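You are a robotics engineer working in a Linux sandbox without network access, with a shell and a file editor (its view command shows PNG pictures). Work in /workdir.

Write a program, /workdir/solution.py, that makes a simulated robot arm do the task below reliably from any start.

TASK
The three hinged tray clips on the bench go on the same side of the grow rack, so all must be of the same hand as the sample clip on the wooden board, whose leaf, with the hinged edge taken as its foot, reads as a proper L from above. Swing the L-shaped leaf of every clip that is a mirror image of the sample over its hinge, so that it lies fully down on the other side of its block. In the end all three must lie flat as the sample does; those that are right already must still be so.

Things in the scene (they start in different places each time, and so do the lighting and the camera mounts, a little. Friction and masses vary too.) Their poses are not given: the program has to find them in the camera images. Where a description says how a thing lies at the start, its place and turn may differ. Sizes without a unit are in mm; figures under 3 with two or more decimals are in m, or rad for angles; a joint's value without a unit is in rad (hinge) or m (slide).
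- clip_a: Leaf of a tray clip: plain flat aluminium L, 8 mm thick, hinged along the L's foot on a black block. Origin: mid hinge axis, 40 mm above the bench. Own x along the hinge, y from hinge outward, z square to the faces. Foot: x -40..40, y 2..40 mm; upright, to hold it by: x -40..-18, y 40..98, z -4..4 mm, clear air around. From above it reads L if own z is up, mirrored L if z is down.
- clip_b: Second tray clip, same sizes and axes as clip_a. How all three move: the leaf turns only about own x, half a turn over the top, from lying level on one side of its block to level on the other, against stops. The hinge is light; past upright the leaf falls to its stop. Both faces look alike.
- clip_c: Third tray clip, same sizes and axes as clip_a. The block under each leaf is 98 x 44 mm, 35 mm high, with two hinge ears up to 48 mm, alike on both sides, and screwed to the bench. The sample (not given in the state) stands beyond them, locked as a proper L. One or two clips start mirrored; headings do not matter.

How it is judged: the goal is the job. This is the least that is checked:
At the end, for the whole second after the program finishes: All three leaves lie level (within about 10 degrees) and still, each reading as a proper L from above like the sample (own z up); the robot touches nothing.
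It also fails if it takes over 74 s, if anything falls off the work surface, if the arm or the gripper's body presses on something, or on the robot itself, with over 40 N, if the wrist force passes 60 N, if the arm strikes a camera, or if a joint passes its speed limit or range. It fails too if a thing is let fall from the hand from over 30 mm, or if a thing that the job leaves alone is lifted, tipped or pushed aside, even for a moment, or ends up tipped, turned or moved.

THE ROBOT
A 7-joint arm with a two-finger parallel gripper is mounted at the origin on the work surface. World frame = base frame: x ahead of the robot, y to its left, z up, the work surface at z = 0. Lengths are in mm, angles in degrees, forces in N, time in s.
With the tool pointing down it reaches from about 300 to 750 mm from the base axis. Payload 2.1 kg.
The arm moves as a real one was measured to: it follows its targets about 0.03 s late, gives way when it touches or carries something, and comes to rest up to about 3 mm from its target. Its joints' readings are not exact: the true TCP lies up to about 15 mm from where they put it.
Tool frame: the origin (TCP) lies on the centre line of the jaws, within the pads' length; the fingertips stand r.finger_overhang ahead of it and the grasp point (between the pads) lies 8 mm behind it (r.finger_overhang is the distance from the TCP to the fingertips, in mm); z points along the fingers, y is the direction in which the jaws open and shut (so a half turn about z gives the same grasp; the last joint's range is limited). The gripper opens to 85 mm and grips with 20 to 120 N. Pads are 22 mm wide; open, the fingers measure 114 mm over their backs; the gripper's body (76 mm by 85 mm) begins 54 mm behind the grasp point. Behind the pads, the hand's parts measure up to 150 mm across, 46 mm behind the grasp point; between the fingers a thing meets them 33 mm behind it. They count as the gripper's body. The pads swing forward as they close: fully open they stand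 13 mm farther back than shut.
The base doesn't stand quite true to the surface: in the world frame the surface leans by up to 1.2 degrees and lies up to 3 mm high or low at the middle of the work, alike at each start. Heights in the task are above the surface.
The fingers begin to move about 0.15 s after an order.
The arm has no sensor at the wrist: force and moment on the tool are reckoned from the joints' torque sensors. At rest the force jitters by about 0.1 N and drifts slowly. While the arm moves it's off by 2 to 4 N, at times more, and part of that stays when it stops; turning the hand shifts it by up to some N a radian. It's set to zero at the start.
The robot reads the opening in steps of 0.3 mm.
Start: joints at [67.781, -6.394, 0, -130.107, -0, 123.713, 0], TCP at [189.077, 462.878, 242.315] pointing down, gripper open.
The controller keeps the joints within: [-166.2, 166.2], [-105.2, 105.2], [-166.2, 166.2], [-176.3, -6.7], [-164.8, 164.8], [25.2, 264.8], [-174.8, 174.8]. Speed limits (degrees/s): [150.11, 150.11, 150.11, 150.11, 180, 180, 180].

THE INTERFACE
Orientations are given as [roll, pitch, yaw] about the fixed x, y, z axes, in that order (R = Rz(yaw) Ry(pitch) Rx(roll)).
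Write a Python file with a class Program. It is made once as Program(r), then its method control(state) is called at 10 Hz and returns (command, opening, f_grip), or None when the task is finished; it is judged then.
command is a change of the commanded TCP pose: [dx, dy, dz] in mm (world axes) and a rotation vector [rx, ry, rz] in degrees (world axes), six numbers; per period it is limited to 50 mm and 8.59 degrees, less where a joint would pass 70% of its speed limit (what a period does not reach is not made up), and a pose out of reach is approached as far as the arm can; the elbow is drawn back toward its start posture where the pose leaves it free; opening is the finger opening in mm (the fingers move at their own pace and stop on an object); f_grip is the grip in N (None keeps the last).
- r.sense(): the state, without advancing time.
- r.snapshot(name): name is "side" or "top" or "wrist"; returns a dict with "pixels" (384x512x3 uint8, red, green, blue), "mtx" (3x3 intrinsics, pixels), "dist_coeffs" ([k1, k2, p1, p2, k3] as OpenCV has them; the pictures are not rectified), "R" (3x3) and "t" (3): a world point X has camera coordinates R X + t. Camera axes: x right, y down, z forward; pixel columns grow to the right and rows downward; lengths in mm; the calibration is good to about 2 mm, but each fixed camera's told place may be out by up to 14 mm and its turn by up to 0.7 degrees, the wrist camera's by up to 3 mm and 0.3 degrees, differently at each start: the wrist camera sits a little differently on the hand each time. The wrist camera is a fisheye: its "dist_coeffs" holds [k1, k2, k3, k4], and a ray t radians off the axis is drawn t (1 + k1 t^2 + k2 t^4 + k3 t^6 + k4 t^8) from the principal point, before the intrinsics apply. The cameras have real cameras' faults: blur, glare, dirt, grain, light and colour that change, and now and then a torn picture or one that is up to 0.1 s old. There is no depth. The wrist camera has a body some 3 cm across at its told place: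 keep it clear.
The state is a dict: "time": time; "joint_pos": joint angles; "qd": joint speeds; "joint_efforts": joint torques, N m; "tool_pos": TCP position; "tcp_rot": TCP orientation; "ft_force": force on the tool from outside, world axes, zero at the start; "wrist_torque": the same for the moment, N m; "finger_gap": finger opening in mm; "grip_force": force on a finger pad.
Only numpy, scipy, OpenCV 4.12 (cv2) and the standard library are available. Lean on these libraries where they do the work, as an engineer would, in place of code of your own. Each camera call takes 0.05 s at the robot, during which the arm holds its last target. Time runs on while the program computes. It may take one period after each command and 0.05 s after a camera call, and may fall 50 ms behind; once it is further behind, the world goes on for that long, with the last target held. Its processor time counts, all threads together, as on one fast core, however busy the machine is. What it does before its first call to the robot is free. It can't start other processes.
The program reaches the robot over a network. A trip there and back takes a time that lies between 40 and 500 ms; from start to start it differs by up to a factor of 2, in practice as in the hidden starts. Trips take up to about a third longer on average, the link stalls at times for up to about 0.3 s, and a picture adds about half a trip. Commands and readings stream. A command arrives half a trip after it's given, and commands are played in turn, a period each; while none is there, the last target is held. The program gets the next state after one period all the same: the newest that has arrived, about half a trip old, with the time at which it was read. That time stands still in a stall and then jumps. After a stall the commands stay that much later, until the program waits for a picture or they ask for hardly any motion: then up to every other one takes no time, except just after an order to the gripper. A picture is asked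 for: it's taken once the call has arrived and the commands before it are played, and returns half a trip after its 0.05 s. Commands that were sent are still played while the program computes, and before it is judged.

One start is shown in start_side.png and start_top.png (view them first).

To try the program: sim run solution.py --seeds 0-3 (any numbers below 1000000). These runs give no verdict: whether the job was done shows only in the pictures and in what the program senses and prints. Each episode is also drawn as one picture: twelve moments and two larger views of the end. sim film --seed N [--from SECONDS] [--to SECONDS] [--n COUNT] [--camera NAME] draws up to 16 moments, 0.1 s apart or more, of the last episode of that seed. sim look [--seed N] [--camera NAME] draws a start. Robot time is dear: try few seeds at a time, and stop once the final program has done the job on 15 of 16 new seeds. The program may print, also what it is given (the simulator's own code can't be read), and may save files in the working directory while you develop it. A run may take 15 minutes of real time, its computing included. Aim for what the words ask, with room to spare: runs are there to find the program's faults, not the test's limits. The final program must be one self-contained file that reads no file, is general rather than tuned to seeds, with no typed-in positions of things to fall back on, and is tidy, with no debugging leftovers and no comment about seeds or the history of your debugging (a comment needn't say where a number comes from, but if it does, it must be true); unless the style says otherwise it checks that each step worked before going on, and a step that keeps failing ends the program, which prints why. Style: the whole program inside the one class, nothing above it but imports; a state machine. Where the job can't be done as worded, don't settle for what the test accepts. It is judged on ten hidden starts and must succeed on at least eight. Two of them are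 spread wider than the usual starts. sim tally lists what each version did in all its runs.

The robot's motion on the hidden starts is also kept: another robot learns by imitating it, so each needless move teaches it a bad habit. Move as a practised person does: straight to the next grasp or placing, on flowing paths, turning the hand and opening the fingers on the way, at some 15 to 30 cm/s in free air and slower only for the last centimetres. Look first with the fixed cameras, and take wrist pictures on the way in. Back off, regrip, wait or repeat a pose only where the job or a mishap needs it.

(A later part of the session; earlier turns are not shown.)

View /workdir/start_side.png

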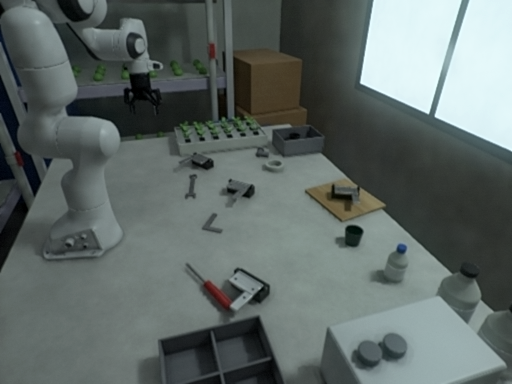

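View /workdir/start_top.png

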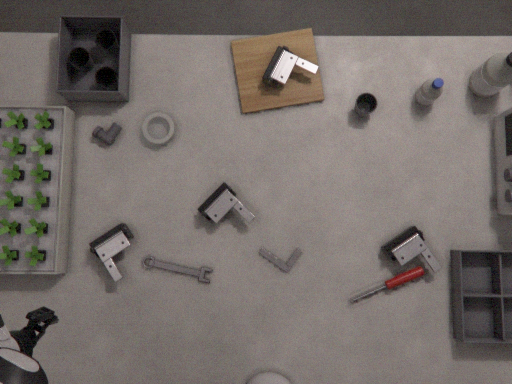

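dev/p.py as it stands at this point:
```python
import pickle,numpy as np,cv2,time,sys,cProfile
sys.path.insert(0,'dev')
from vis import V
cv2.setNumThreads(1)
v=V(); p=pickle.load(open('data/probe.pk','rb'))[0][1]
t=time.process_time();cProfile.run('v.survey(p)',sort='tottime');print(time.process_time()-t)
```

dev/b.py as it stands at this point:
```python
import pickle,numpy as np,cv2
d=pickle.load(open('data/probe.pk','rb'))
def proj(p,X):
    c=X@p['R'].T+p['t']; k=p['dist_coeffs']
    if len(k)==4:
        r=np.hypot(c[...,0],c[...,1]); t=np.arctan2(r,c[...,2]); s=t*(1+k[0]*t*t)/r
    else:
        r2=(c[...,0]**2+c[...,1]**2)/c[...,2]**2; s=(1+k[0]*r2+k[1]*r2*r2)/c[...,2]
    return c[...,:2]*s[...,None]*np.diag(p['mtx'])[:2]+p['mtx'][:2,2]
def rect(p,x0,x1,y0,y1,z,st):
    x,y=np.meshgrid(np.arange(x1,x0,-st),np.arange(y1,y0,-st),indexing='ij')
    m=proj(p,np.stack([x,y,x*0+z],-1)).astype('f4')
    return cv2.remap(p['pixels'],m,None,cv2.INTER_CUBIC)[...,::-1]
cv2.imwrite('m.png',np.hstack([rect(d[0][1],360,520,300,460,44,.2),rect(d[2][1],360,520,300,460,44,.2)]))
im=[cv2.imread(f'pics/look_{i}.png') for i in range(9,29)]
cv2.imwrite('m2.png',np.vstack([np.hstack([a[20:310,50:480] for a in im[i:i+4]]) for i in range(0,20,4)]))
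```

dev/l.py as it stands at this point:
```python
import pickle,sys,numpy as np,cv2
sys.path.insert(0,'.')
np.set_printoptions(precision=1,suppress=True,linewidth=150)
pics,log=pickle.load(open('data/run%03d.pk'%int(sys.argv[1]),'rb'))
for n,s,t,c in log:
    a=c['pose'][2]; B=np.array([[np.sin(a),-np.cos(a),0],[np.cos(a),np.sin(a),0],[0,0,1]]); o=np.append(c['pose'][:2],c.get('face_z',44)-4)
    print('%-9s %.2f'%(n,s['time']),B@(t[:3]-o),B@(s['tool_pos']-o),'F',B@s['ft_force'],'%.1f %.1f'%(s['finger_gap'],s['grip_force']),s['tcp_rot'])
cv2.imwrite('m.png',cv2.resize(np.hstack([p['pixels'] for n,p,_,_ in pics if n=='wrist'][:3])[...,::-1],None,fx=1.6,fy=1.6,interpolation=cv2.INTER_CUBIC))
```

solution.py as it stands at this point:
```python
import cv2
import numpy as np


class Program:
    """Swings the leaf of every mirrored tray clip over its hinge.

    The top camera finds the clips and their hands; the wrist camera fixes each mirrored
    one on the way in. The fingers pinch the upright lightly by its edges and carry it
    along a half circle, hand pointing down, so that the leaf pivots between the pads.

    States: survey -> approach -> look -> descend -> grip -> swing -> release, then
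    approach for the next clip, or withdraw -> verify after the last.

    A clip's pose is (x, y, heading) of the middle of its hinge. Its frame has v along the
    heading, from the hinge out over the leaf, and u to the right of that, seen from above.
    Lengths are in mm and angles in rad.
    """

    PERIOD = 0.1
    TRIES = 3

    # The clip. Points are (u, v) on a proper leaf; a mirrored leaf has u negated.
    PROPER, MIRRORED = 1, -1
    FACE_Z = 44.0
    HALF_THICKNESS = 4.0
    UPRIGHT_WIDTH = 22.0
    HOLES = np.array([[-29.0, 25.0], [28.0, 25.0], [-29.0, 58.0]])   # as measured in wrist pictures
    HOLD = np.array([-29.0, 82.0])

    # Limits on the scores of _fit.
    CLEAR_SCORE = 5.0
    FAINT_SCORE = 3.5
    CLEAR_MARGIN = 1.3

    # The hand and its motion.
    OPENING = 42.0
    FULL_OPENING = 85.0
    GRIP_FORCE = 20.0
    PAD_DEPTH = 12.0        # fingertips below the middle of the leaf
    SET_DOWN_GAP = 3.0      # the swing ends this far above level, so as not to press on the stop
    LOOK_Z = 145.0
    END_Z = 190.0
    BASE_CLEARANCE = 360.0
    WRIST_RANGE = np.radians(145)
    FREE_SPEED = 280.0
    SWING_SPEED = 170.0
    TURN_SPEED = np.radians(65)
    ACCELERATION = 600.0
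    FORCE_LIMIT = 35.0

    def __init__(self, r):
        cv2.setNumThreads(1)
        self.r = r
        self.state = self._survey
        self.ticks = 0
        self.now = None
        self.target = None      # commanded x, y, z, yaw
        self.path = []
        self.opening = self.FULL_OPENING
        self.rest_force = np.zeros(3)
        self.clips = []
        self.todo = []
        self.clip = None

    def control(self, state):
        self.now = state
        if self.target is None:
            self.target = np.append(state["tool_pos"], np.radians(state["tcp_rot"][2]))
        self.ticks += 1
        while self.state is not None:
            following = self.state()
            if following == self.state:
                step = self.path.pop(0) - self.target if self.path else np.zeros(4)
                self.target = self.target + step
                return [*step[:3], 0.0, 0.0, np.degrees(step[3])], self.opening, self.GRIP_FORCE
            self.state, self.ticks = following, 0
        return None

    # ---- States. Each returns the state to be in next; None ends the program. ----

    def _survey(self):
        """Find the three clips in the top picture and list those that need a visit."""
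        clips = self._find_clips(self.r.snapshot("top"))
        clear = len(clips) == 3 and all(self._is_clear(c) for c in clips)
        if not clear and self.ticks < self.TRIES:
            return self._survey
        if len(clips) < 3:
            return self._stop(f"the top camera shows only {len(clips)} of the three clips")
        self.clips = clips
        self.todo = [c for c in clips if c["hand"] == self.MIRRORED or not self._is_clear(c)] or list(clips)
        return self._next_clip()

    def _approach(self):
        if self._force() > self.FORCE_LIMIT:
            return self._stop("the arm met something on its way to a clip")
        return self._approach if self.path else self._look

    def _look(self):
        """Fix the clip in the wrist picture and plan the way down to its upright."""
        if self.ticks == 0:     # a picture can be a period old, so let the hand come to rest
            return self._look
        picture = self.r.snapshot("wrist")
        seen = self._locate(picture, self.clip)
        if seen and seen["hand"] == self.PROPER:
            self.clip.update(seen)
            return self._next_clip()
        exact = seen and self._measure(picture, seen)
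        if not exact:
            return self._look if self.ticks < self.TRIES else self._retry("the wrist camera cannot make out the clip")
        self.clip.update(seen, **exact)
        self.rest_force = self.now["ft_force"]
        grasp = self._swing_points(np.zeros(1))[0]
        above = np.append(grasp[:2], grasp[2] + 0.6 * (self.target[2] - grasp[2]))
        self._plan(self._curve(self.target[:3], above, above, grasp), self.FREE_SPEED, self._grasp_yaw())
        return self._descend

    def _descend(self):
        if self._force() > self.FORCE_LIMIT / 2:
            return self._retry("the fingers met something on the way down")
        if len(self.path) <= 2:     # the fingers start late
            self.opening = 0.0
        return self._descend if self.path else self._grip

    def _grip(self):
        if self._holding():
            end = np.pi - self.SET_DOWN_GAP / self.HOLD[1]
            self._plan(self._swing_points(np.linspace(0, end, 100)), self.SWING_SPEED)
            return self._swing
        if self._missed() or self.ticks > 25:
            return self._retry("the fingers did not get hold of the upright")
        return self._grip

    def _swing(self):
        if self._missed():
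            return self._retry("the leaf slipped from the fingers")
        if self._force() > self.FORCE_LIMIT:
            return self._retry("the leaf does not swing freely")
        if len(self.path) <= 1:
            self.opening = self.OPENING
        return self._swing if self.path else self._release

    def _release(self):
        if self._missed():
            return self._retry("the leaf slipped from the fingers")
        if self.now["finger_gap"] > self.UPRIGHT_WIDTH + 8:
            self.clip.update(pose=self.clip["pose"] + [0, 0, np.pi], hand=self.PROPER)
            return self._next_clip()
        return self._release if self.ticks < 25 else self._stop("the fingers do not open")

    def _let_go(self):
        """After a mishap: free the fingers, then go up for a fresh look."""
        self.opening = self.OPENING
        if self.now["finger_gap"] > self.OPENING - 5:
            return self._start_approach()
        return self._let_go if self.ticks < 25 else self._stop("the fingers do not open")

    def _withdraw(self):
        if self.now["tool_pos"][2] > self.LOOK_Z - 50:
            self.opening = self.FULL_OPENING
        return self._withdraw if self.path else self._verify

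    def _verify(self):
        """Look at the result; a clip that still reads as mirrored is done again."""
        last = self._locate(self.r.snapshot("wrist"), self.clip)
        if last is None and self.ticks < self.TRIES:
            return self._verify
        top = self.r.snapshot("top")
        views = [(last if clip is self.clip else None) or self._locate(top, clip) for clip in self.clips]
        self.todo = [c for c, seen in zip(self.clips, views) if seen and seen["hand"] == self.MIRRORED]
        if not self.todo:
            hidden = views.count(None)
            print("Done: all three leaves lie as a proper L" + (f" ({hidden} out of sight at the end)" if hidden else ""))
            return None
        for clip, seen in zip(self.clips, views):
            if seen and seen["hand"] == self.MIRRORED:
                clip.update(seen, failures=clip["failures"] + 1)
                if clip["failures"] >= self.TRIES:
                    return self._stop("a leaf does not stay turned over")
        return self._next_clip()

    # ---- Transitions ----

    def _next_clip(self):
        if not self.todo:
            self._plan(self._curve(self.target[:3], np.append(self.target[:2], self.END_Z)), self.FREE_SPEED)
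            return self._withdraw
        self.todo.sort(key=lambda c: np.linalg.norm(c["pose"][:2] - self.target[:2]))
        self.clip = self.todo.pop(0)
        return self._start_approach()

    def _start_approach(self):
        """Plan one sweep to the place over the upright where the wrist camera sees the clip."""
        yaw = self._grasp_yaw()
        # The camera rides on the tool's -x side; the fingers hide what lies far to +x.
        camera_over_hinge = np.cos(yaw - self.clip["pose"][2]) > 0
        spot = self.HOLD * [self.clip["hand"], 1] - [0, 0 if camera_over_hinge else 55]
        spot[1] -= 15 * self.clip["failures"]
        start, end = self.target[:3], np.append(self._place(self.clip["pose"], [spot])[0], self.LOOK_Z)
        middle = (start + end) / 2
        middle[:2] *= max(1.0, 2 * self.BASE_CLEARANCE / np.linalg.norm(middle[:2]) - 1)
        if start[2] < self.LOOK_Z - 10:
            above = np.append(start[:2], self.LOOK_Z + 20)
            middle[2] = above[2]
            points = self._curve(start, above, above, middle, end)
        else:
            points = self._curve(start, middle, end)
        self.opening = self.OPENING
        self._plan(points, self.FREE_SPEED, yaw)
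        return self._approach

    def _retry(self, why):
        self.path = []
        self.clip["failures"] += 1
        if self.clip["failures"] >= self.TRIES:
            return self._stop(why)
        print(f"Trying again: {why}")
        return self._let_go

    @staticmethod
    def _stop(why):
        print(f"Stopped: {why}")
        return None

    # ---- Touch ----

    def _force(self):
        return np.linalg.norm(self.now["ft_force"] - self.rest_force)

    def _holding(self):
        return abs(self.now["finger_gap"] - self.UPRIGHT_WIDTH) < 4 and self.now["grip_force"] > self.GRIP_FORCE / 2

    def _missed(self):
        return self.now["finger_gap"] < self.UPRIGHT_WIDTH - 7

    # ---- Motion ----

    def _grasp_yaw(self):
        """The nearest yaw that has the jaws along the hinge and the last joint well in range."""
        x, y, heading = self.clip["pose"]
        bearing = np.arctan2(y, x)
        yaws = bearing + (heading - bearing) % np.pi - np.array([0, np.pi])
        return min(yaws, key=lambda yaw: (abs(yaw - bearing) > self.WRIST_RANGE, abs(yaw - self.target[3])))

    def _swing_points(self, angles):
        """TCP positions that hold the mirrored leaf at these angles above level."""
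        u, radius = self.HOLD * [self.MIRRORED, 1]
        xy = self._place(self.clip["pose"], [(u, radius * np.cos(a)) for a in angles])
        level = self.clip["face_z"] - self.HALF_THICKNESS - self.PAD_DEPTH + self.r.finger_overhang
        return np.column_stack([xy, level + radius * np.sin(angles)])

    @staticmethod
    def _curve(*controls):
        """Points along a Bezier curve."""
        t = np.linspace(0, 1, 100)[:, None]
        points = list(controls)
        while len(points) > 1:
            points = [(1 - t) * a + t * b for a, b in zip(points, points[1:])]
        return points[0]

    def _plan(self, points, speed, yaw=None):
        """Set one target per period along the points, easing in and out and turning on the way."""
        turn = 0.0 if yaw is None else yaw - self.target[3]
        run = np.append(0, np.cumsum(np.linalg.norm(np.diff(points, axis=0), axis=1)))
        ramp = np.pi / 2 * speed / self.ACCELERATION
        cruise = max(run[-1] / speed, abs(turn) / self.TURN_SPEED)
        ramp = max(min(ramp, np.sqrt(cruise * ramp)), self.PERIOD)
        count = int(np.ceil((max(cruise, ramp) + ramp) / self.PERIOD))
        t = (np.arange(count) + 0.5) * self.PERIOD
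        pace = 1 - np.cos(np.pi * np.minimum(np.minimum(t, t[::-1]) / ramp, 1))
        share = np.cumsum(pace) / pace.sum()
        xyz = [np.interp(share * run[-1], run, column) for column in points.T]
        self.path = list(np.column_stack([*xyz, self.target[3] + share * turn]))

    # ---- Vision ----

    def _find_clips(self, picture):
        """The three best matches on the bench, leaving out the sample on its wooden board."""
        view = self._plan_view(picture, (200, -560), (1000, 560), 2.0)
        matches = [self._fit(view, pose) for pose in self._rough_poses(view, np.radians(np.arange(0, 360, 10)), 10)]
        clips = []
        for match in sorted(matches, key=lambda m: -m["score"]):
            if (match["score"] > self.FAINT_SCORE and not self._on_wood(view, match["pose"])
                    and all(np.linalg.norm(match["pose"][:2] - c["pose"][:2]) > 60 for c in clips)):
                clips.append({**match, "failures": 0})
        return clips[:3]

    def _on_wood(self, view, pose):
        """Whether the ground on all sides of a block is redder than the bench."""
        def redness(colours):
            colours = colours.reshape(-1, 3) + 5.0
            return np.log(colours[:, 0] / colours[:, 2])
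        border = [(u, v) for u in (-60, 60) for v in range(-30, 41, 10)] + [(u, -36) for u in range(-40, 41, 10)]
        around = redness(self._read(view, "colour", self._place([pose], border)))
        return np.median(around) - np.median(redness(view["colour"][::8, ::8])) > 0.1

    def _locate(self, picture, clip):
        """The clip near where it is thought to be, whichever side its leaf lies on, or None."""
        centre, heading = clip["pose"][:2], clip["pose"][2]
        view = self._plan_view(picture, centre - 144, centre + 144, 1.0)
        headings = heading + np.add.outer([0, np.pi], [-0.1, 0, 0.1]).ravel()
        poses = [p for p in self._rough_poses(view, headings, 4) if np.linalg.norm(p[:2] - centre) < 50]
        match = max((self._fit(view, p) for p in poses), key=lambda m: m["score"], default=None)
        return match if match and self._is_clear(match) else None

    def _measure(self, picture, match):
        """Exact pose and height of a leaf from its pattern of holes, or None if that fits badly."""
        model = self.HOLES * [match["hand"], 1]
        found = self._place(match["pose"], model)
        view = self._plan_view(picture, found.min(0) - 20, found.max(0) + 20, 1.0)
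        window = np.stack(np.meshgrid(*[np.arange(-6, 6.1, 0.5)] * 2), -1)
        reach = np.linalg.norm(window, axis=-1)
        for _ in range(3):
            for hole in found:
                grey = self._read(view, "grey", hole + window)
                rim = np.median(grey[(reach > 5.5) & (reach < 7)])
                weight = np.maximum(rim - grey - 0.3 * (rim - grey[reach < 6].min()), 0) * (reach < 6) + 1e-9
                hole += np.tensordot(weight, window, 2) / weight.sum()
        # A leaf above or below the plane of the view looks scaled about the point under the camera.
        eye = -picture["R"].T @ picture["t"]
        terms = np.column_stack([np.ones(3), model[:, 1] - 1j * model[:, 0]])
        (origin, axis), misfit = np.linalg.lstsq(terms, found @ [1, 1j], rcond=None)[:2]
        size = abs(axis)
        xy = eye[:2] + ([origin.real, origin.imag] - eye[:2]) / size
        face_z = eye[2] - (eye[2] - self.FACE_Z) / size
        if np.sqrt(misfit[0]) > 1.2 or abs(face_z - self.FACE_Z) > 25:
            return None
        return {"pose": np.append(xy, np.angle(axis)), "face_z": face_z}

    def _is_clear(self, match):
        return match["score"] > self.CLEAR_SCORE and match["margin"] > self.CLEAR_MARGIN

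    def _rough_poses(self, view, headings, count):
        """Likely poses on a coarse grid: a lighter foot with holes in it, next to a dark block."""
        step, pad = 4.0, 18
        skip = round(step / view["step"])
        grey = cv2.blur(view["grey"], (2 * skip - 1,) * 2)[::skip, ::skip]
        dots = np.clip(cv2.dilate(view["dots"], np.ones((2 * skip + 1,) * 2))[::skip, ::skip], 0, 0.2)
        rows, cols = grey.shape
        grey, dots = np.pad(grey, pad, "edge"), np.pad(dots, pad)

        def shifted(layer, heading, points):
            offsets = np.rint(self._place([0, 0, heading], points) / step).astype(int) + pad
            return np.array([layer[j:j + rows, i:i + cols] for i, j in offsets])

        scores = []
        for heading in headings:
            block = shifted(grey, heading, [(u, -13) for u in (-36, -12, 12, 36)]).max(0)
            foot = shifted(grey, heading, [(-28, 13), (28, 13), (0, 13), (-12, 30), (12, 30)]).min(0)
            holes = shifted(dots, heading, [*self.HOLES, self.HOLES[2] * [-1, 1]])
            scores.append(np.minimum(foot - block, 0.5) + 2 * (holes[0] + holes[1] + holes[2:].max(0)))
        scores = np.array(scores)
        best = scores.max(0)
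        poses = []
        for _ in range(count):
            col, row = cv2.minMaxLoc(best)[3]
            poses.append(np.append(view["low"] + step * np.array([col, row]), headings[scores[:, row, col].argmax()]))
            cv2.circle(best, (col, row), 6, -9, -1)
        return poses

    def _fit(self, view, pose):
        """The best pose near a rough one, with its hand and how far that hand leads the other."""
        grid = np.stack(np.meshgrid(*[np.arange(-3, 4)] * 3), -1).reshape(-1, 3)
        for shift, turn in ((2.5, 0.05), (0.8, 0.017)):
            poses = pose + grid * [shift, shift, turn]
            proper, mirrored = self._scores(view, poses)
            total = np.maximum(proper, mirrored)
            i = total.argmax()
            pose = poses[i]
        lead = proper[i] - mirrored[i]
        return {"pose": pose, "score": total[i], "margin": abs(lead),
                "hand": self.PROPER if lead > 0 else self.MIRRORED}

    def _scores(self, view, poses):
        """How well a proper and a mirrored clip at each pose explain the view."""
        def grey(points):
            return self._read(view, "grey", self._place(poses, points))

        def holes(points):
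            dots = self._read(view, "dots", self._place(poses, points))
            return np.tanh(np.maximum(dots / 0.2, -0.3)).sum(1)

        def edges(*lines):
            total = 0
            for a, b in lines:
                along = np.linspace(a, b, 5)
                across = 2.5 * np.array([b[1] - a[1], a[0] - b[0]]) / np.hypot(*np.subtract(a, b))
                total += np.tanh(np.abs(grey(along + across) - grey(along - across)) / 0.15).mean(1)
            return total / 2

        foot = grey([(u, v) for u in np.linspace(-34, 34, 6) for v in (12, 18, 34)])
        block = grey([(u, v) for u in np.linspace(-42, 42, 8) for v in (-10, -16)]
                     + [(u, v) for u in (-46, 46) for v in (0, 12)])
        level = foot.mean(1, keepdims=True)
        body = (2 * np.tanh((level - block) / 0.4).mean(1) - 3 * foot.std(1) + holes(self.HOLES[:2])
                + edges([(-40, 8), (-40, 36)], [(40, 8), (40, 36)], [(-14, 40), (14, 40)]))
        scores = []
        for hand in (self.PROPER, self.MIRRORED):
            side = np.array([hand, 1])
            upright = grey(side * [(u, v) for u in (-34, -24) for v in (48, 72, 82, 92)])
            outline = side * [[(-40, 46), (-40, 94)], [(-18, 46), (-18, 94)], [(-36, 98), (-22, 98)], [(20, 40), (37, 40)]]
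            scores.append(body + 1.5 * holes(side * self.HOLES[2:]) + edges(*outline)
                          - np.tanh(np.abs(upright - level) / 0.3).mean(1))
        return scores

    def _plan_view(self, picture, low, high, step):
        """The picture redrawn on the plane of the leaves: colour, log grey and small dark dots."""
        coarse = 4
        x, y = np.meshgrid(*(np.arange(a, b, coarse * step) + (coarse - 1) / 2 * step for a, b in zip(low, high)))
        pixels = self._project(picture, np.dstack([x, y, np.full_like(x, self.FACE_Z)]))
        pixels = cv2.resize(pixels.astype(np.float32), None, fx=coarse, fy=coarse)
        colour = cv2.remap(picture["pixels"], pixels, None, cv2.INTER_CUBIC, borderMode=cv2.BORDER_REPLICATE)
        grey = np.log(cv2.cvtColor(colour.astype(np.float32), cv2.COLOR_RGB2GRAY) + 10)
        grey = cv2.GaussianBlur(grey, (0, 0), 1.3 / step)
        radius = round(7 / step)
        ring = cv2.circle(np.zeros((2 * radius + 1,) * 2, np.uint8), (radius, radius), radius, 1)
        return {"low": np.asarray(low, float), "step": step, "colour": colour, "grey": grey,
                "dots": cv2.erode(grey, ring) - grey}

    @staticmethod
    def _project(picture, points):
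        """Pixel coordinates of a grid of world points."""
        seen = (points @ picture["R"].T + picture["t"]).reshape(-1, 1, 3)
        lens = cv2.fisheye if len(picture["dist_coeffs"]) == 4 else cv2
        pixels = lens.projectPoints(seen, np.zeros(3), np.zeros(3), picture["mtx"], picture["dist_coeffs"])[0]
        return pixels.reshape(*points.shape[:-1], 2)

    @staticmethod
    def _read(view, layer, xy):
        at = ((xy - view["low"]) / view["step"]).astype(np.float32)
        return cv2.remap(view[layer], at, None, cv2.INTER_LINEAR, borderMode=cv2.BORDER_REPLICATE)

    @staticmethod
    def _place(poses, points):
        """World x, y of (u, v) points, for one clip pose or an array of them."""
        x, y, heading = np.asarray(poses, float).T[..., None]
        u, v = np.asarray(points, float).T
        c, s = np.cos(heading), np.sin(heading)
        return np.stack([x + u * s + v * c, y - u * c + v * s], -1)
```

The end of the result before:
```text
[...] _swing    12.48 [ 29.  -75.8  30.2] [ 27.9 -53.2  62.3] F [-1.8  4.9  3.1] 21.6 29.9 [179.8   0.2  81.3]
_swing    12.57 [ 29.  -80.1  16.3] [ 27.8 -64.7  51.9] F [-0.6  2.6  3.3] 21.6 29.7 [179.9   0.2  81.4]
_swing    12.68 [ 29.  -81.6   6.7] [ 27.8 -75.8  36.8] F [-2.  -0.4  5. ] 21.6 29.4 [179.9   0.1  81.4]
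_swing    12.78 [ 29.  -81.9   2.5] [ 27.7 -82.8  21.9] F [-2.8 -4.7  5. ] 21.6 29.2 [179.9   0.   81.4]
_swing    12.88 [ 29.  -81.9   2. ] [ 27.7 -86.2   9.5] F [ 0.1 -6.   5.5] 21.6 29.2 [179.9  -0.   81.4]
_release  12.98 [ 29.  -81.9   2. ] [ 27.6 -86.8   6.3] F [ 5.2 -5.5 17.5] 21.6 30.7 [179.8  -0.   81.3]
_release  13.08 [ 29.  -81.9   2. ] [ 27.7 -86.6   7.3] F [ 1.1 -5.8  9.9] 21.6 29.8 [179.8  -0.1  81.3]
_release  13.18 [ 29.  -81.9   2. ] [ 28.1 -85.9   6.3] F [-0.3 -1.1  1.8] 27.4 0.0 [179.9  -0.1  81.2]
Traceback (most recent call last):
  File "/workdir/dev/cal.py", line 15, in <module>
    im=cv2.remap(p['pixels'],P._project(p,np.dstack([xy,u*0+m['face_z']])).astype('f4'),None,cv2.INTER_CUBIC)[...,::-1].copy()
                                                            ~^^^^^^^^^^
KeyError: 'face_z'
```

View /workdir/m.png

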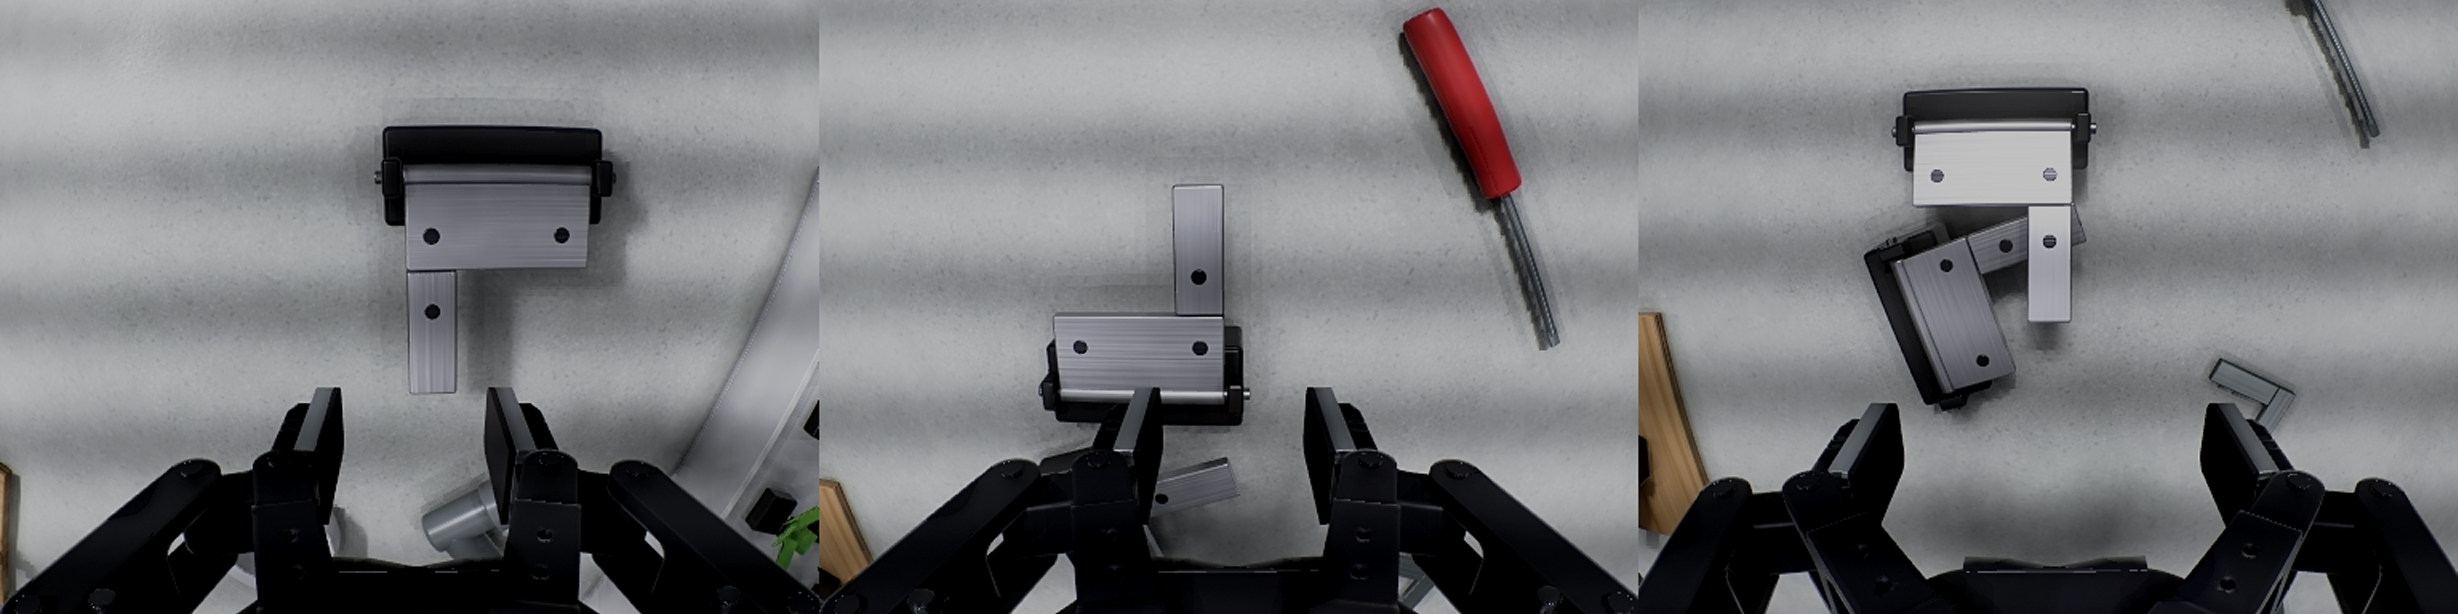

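```bash
cd /workdir; python3 - <<'E'
s=open('solution.py').read()
a=s.index('    PERIOD = 0.1'); b=s.index('    def _on_wood')
s=s[:a]+'''    PERIOD = 0.1
    TRIES = 3
    FINGER_TICKS = 25       # periods that the fingers may take to open or close

    # The clip. Points are (u, v) on a proper leaf; a mirrored leaf has u negated.
    PROPER, MIRRORED = 1, -1
    FACE_Z = 44.0
    HALF_THICKNESS = 4.0
    UPRIGHT_U = -29.0
    UPRIGHT_WIDTH = 22.0
    HOLES = np.array([[-29.0, 25.0], [28.0, 25.0], [-29.0, 58.0]])   # as measured in wrist pictures
    LEAF = np.array([(u, v) for u in range(-40, 41, 4) for v in range(2, 99, 4) if v < 40 or u < -18], float)
    HOLD_RADII = (82.0, 74.0, 68.0, 88.0)   # from the hinge, in order of preference
    LEVEL_TOLERANCE = 4.0

    # Limits on the scores of _fit.
    CLEAR_SCORE = 5.0
    FAINT_SCORE = 3.5
    CLEAR_MARGIN = 1.3

    # The hand and its motion.
    OPENING = 42.0
    FULL_OPENING = 85.0
    GRIP_FORCE = 20.0
    PAD_DEPTH = 12.0        # fingertips below the middle of the leaf
    SET_DOWN_GAP = 3.0      # the swing ends this far above level, so as not to press on the stop
    LOOK_Z = 145.0
    END_Z = 190.0
    BASE_CLEARANCE = 360.0
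    EASY_REACH = 760.0
    WRIST_RANGE = np.radians(145)
    FREE_SPEED = 280.0
    SWING_SPEED = 170.0
    SET_DOWN_SPEED = 65.0
    TURN_SPEED = np.radians(65)
    ACCELERATION = 600.0
    GIVE = 0.1              # mm per N and period, along the leaf
    TOUCH_FORCE = 15.0
    FORCE_LIMIT = 32.0

    def __init__(self, r):
        cv2.setNumThreads(1)
        self.r = r
        self.state = self._survey
        self.ticks = 0          # periods spent in the present state
        self.now = None
        self.target = None      # commanded x, y, z, yaw
        self.path = []          # targets still to be sent
        self.opening = self.FULL_OPENING
        self.rest_force = np.zeros(3)
        self.clips = []
        self.todo = []
        self.clip = None
        self.failure = None

    def control(self, state):
        self.now = state
        if self.target is None:
            self.target = np.append(state["tool_pos"], np.radians(state["tcp_rot"][2]))
        self.ticks += 1
        while self.state is not None:
            following = self.state()
            if following == self.state:
                step = self.path.pop(0) - self.target if self.path else np.zeros(4)
                self.target = self.target + step
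                return [*step[:3], 0.0, 0.0, np.degrees(step[3])], self.opening, self.GRIP_FORCE
            self.state, self.ticks = following, 0
        return None

    # ---- States. Each returns the state to be in next; None ends the program. ----

    def _survey(self):
        """Find the three clips in the top picture and list those that need a visit."""
        view = self._plan_view(self.r.snapshot("top"), (200, -560), (1000, 560), 2.0)
        self.clips = self._find_clips(view)
        if sum(map(self._is_clear, self.clips)) < 3 and self.ticks < self.TRIES:
            return self._survey
        if len(self.clips) < 3:
            return self._stop(f"the top camera shows only {len(self.clips)} of the three clips")
        dark = self._dark_points(view)
        for clip in self.clips:
            clip.update(self._room_around(clip, dark), failures=0)
        # At least one clip is mirrored: if none seems to be, each gets a closer look.
        wanted = [c for c in self.clips if c["hand"] == self.MIRRORED or not self._is_clear(c)] or self.clips
        self.todo = sorted(wanted, key=lambda c: (c["blocked"], np.linalg.norm(c["pose"][:2] - self.target[:2])))
        return self._next_clip()

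    def _approach(self):
        if np.linalg.norm(self.now["ft_force"]) > self.FORCE_LIMIT:
            return self._retry("the arm met something on its way to a clip")
        return self._approach if self.path else self._look

    def _look(self):
        """Fix the clip in the wrist picture and plan the way down to its upright."""
        if self.ticks == 0:     # a picture can be a period old, so let the hand come to rest
            return self._look
        seen = self._wrist_look()
        if seen is None:
            return self._look if self.ticks < self.TRIES else self._retry("the wrist camera cannot make out the clip")
        if seen["hand"] == self.PROPER and not self._is_level(seen):
            return self._give_up("a leaf rests on something and cannot lie fully down")
        self.clip.update(seen)
        if seen["hand"] == self.PROPER:
            return self._next_clip()
        rest = self.r.sense()
        self.rest_force = rest["ft_force"]
        if np.linalg.norm(rest["tool_pos"] - self.target[:3]) > 8:      # the controller cut a command short
            self.target[:3] = rest["tool_pos"]
        grasp = self._swing_points([0.0], self._hold_radius())[0]
        above = np.append(grasp[:2], grasp[2] + 0.6 * (self.target[2] - grasp[2]))
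        points = self._curve(self.target[:3], above, above, grasp)
        self._plan(points, self.FREE_SPEED, self._grasp_yaw())
        return self._descend

    def _descend(self):
        if self._force()[2] > self.TOUCH_FORCE:
            return self._retry("the fingers met something on the way down")
        if len(self.path) <= 2:     # the fingers start late
            self.opening = 0.0
        return self._descend if self.path else self._grip

    def _grip(self):
        if self._holding():
            radius = self._hold_radius()
            angles = np.linspace(0, np.pi - self.SET_DOWN_GAP / radius, 100)
            speeds = np.interp(angles[1:], np.radians([125, 160]), [self.SWING_SPEED, self.SET_DOWN_SPEED])
            self._plan(self._swing_points(angles, radius), speeds)
            return self._swing
        if self._missed() or self.ticks > self.FINGER_TICKS:
            return self._retry("the fingers did not get hold of the upright")
        return self._grip

    def _swing(self):
        """Carry the leaf over, letting its pull correct the radius of the arc."""
        if self._missed():
            return self._retry("the leaf slipped from the fingers")
        if self._obstructed():
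            return self._retry("something is in the way of the swing")
        pull = np.clip(self._force() @ self._outward(self.now["tool_pos"]), -self.TOUCH_FORCE, self.TOUCH_FORCE)
        for target in self.path:
            target[:3] += self.GIVE * pull * self._outward(target[:3])
        if len(self.path) <= 1:
            self.opening = self.OPENING
        return self._swing if self.path else self._release

    def _release(self):
        if self._missed():
            return self._retry("the leaf slipped from the fingers")
        if self._obstructed():
            return self._retry("something is in the way of the swing")
        if self.now["finger_gap"] > self.UPRIGHT_WIDTH + 4:
            self.clip.update(pose=self.clip["pose"] + [0, 0, np.pi], hand=self.PROPER)
            return self._next_clip()
        return self._release if self.ticks < self.FINGER_TICKS else self._stop("the fingers do not open")

    def _let_go(self):
        """After a mishap: ease off and free the fingers, then go up for a fresh look."""
        self.opening = self.OPENING
        if self.path or self.now["finger_gap"] < self.UPRIGHT_WIDTH + 4:
            return self._let_go if self.ticks < self.FINGER_TICKS else self._stop("the fingers do not open")
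        return self._start_withdrawal() if self.failure else self._start_approach()

    def _withdraw(self):
        if self.now["tool_pos"][2] > self.LOOK_Z - 50:      # out of the wrist camera's view
            self.opening = self.FULL_OPENING
        if self.path:
            return self._withdraw
        return self._stop(self.failure) if self.failure else self._verify

    def _verify(self):
        """Look at the result; a clip that still reads as mirrored is done again."""
        if self.ticks == 0:
            return self._verify
        last = self._wrist_look()
        if last is None:
            return self._verify if self.ticks < self.TRIES else self._retry("the last leaf is not seen lying flat")
        if last["hand"] == self.PROPER and not self._is_level(last):
            return self._stop("a leaf rests on something and cannot lie fully down")
        top = self.r.snapshot("top")
        sightings = [last if clip is self.clip else self._locate(top, clip) for clip in self.clips]
        for clip, seen in zip(self.clips, sightings):
            if seen and seen["hand"] == self.MIRRORED:
                clip.update(seen, failures=clip["failures"] + 1)
                if clip["failures"] >= self.TRIES:
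                    return self._stop("a leaf does not stay turned over")
                self.todo.append(clip)
        if self.todo:
            return self._next_clip()
        print(f"Done: all leaves lie as a proper L; {sum(map(bool, sightings))} of 3 are in sight at the end")
        return None

    # ---- Transitions ----

    def _next_clip(self):
        if not self.todo:
            return self._start_withdrawal()
        self.clip = self.todo.pop(0)
        return self._start_approach()

    def _start_approach(self):
        """Plan one sweep to a place over the upright from which the wrist camera sees the clip."""
        yaw = self._grasp_yaw()
        # The camera rides on the tool's -x side, and the fingers hide what lies far to +x.
        # Each new try looks from another place, in case of glare.
        camera_over_hinge = np.cos(yaw - self.clip["pose"][2]) > 0
        v = (75 if camera_over_hinge else 25) - 25 * self.clip["failures"]
        spot = self._place(self.clip["pose"], [(self.UPRIGHT_U * self.clip["hand"], v)])[0]
        start, end = self.target[:3], np.append(spot, self.LOOK_Z)
        middle = (start + end) / 2
        middle[:2] *= max(1.0, 2 * self.BASE_CLEARANCE / np.linalg.norm(middle[:2]) - 1)
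        if start[2] < self.LOOK_Z - 10:
            above = np.append(start[:2], self.LOOK_Z + 20)
            middle[2] = above[2]
            points = self._curve(start, above, above, middle, end)
        else:
            points = self._curve(start, middle, end)
        self.opening = self.OPENING
        self._plan(points, self.FREE_SPEED, yaw)
        return self._approach

    def _start_withdrawal(self):
        self._plan(self._curve(self.target[:3], np.append(self.target[:2], self.END_Z)), self.FREE_SPEED)
        return self._withdraw

    def _retry(self, why):
        """Draw the target back to where the hand is, and try this clip again if tries are left."""
        self.path = list(np.linspace(self.target, np.append(self.now["tool_pos"], self.target[3]), 3)[1:])
        self.clip["failures"] += 1
        if self.clip["failures"] < self.TRIES:
            print(f"Looking again: {why}")
        else:
            self.failure = why
        return self._let_go

    def _give_up(self, why):
        self.failure = why
        return self._start_withdrawal()

    @staticmethod
    def _stop(why):
        print(f"Stopped: {why}")
        return None

    # ---- Touch ----

    def _force(self):
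        return self.now["ft_force"] - self.rest_force

    def _holding(self):
        return abs(self.now["finger_gap"] - self.UPRIGHT_WIDTH) < 4 and self.now["grip_force"] > self.GRIP_FORCE / 2

    def _missed(self):
        return self.now["finger_gap"] < self.UPRIGHT_WIDTH - 7

    def _obstructed(self):
        """Whether the swing strains the hand, or something holds it up on the way down."""
        force, outward = self._force(), self._outward(self.now["tool_pos"])
        u, v = self._in_frame(self.clip["pose"], self.clip["pose"][:2] + outward[:2])
        landing = v < -0.8
        return np.linalg.norm(force) > self.FORCE_LIMIT or (landing and force[2] > self.TOUCH_FORCE)

    # ---- Motion ----

    def _room_around(self, clip, dark):
        """The hold radii by the room they leave the fingers, and whether a leaf lies where this one lands."""
        leaves = np.vstack([self._place(c["pose"], self.LEAF * [c["hand"], 1]) for c in self.clips if c is not clip])
        u, v = self._in_frame(clip["pose"], np.vstack([leaves, dark]))
        hold_u = self.UPRIGHT_U * self.MIRRORED

        def crowding(radius):
            ends = self._place(clip["pose"], [(hold_u, radius), (hold_u, -radius)])
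            stretch = max(np.linalg.norm(ends, axis=1).max() - self.EASY_REACH, 0)
            return (np.sum((np.abs(u - hold_u) < 38) & (np.abs(np.abs(v) - radius) < 16)) + stretch) // 4

        landed = self._place(clip["pose"], self.LEAF * [self.MIRRORED, -1])
        return {"radii": sorted(self.HOLD_RADII, key=crowding),
                "blocked": np.linalg.norm(landed[:, None] - leaves, axis=-1).min() < 25}

    def _hold_radius(self):
        return self.clip["radii"][self.clip["failures"]]

    def _grasp_yaw(self):
        """The nearest yaw that has the jaws along the hinge and the last joint well in range."""
        x, y, heading = self.clip["pose"]
        bearing = np.arctan2(y, x)
        yaws = bearing + (heading - bearing) % np.pi - np.array([0, np.pi])
        return min(yaws, key=lambda yaw: (abs(yaw - bearing) > self.WRIST_RANGE, abs(yaw - self.target[3])))

    def _swing_points(self, angles, radius):
        """TCP positions that hold the mirrored leaf at these angles above level."""
        xy = self._place(self.clip["pose"], [(self.UPRIGHT_U * self.MIRRORED, radius * np.cos(a)) for a in angles])
        level = self.clip["face_z"] - self.HALF_THICKNESS - self.PAD_DEPTH + self.r.finger_overhang
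        return np.column_stack([xy, level + radius * np.sin(angles)])

    def _outward(self, tcp):
        """The direction from the middle of the swing's arc to a TCP position."""
        spoke = tcp - self._swing_points([0.0], 0.0)[0]
        return spoke / np.linalg.norm(spoke)

    @staticmethod
    def _curve(*controls):
        """Points along a Bezier curve."""
        t = np.linspace(0, 1, 100)[:, None]
        points = list(controls)
        while len(points) > 1:
            points = [(1 - t) * a + t * b for a, b in zip(points, points[1:])]
        return points[0]

    def _plan(self, points, speeds, yaw=None):
        """Set one target per period along the points, easing in and out and turning on the way."""
        turn = 0.0 if yaw is None else yaw - self.target[3]
        run = np.append(0, np.cumsum(np.linalg.norm(np.diff(points, axis=0), axis=1) / speeds))
        cruise = max(run[-1], abs(turn) / self.TURN_SPEED)
        ramp = np.pi / 2 * np.max(speeds) / self.ACCELERATION
        ramp = max(min(ramp, np.sqrt(cruise * ramp)), self.PERIOD)
        count = int(np.ceil((max(cruise, ramp) + ramp) / self.PERIOD))
        t = (np.arange(count) + 0.5) * self.PERIOD
        pace = 1 - np.cos(np.pi * np.minimum(np.minimum(t, t[::-1]) / ramp, 1))
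        share = np.cumsum(pace) / pace.sum()
        xyz = [np.interp(share * run[-1], run, column) for column in points.T]
        self.path = list(np.column_stack([*xyz, self.target[3] + share * turn]))

    # ---- Vision ----

    def _find_clips(self, view):
        """The three best matches on the bench, leaving out the sample on its wooden board."""
        matches = [self._fit(view, pose) for pose in self._rough_poses(view, np.radians(np.arange(0, 360, 10)), 10)]
        clips = []
        for match in sorted(matches, key=lambda m: -m["score"]):
            if (match["score"] > self.FAINT_SCORE and not self._on_wood(view, match["pose"])
                    and all(np.linalg.norm(match["pose"][:2] - c["pose"][:2]) > 60 for c in clips)):
                clips.append(match)
        return clips[:3]

    @staticmethod
    def _dark_points(view):
        """World x, y, on a 4 mm grid, of things much darker than the bench: blocks, pots, bins."""
        skip = round(4 / view["step"])
        grey = view["grey"][::skip, ::skip]
        return view["low"] + 4 * np.argwhere(grey < np.median(grey) - 0.8)[:, ::-1]

'''+s[b:]
def rep(a,b):
    global s
    assert s.count(a)==1,a
    s=s.replace(a,b)
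rep('''    def _locate(''','''    def _wrist_look(self):
        """Hand, exact pose and height of the present clip in a fresh wrist picture, or None."""
        picture = self.r.snapshot("wrist")
        match = self._locate(picture, self.clip)
        return match and self._measure(picture, match)

    def _is_level(self, seen):
        """Whether a leaf lies no higher than it did before it was swung."""
        return seen["face_z"] < self.clip.get("face_z", np.inf) + self.LEVEL_TOLERANCE

    def _locate(''')
rep('return {"pose": np.append(xy','return {**match, "pose": np.append(xy')
rep('''        u, v = self._in_frame(self.clip["pose"], self.clip["pose"][:2] + outward[:2])
        landing = v < -0.8
''','''        heading = self.clip["pose"][2]
        landing = outward[:2] @ [np.cos(heading), np.sin(heading)] < -0.8
''')
s+='''
    @staticmethod
    def _in_frame(pose, xy):
        """The u and v, for a clip pose, of world points."""
        x, y = (xy - pose[:2]).T
        c, s = np.cos(pose[2]), np.sin(pose[2])
        return x * s - y * c, x * c + y * s
'''
open('solution.py','w').write(s)
E
cat > dev/t4.py <<'E'
import pickle,numpy as np,cv2,time,sys
sys.path.insert(0,'.')
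from solution import Program
v=Program(None); p=pickle.load(open('data/probe.pk','rb'))[0][1]
for i in list(range(1,7))+list(range(9,169)):
    p['pixels']=cv2.imread(f'pics/look_{i}.png')[...,::-1].copy()
    view=v._plan_view(p,(200,-560),(1000,560),2.); v.clips=f=v._find_clips(view); d=v._dark_points(view)
    if len(f)!=3 or not all(map(v._is_clear,f)) or sum(x['hand']<0 for x in f) not in (1,2): print('BAD',i,f)
    for c in f:
        r=v._room_around(c,d)
        if c['hand']<0 and (r['blocked'] or r['radii'][0]!=82): print(i-3,r)
for k in (1,2,3):
    pics,log=pickle.load(open('data/run%03d.pk'%k,'rb'))
    for n,p,c,st in pics:
        if n=='wrist': m=v._measure(p,v._locate(p,c)); print(k,st,m and (m['pose'].round(2),round(m['face_z'],1)))
E
python3 dev/t4.py
```

```text
16 {'radii': [82.0, 88.0, 74.0, 68.0], 'blocked': np.True_}
25 {'radii': [88.0, 82.0, 74.0, 68.0], 'blocked': np.False_}
29 {'radii': [68.0, 74.0, 82.0, 88.0], 'blocked': np.False_}
33 {'radii': [68.0, 74.0, 82.0, 88.0], 'blocked': np.False_}
55 {'radii': [74.0, 68.0, 82.0, 88.0], 'blocked': np.False_}
65 {'radii': [88.0, 82.0, 68.0, 74.0], 'blocked': np.False_}
67 {'radii': [88.0, 82.0, 74.0, 68.0], 'blocked': np.False_}
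79 {'radii': [68.0, 74.0, 82.0, 88.0], 'blocked': np.False_}
81 {'radii': [68.0, 74.0, 82.0, 88.0], 'blocked': np.False_}
91 {'radii': [68.0, 74.0, 88.0, 82.0], 'blocked': np.False_}
92 {'radii': [88.0, 82.0, 68.0, 74.0], 'blocked': np.False_}
101 {'radii': [68.0, 74.0, 82.0, 88.0], 'blocked': np.False_}
105 {'radii': [68.0, 74.0, 82.0, 88.0], 'blocked': np.False_}
108 {'radii': [74.0, 68.0, 82.0, 88.0], 'blocked': np.False_}
112 {'radii': [82.0, 74.0, 68.0, 88.0], 'blocked': np.True_}
115 {'radii': [74.0, 68.0, 82.0, 88.0], 'blocked': np.False_}
118 {'radii': [74.0, 68.0, 82.0, 88.0], 'blocked': np.False_}
124 {'radii': [74.0, 68.0, 82.0, 88.0], 'blocked': np.False_}
135 {'radii': [88.0, 82.0, 74.0, 68.0], 'blocked': np.True_}
141 {'radii': [74.0, 68.0, 82.0, 88.0], 'blocked': np.False_}
157 {'radii': [74.0, 68.0, 82.0, 88.0], 'blocked': np.False_}
162 {'radii': [74.0, 82.0, 68.0, 88.0], 'blocked': np.False_}
1 _look (array([ 408.81, -239.41,    2.34]), np.float64(48.4))
1 _verify (array([ 407.03, -241.93,   -0.81]), np.float64(46.7))
2 _look (array([ 662.01, -110.15,    1.85]), np.float64(45.8))
2 _look (array([ 661.79, -111.55,   -1.3 ]), np.float64(44.7))
2 _verify (array([ 662.16, -111.81,   -1.3 ]), np.float64(43.8))
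3 _look (array([4.5750e+02, 3.3519e+02, 4.0000e-01]), np.float64(51.5))
3 _look (array([ 458.19, -200.45,   -1.72]), np.float64(47.6))
3 _verify (array([ 458.78, -202.5 ,    1.4 ]), np.float64(54.3))
```

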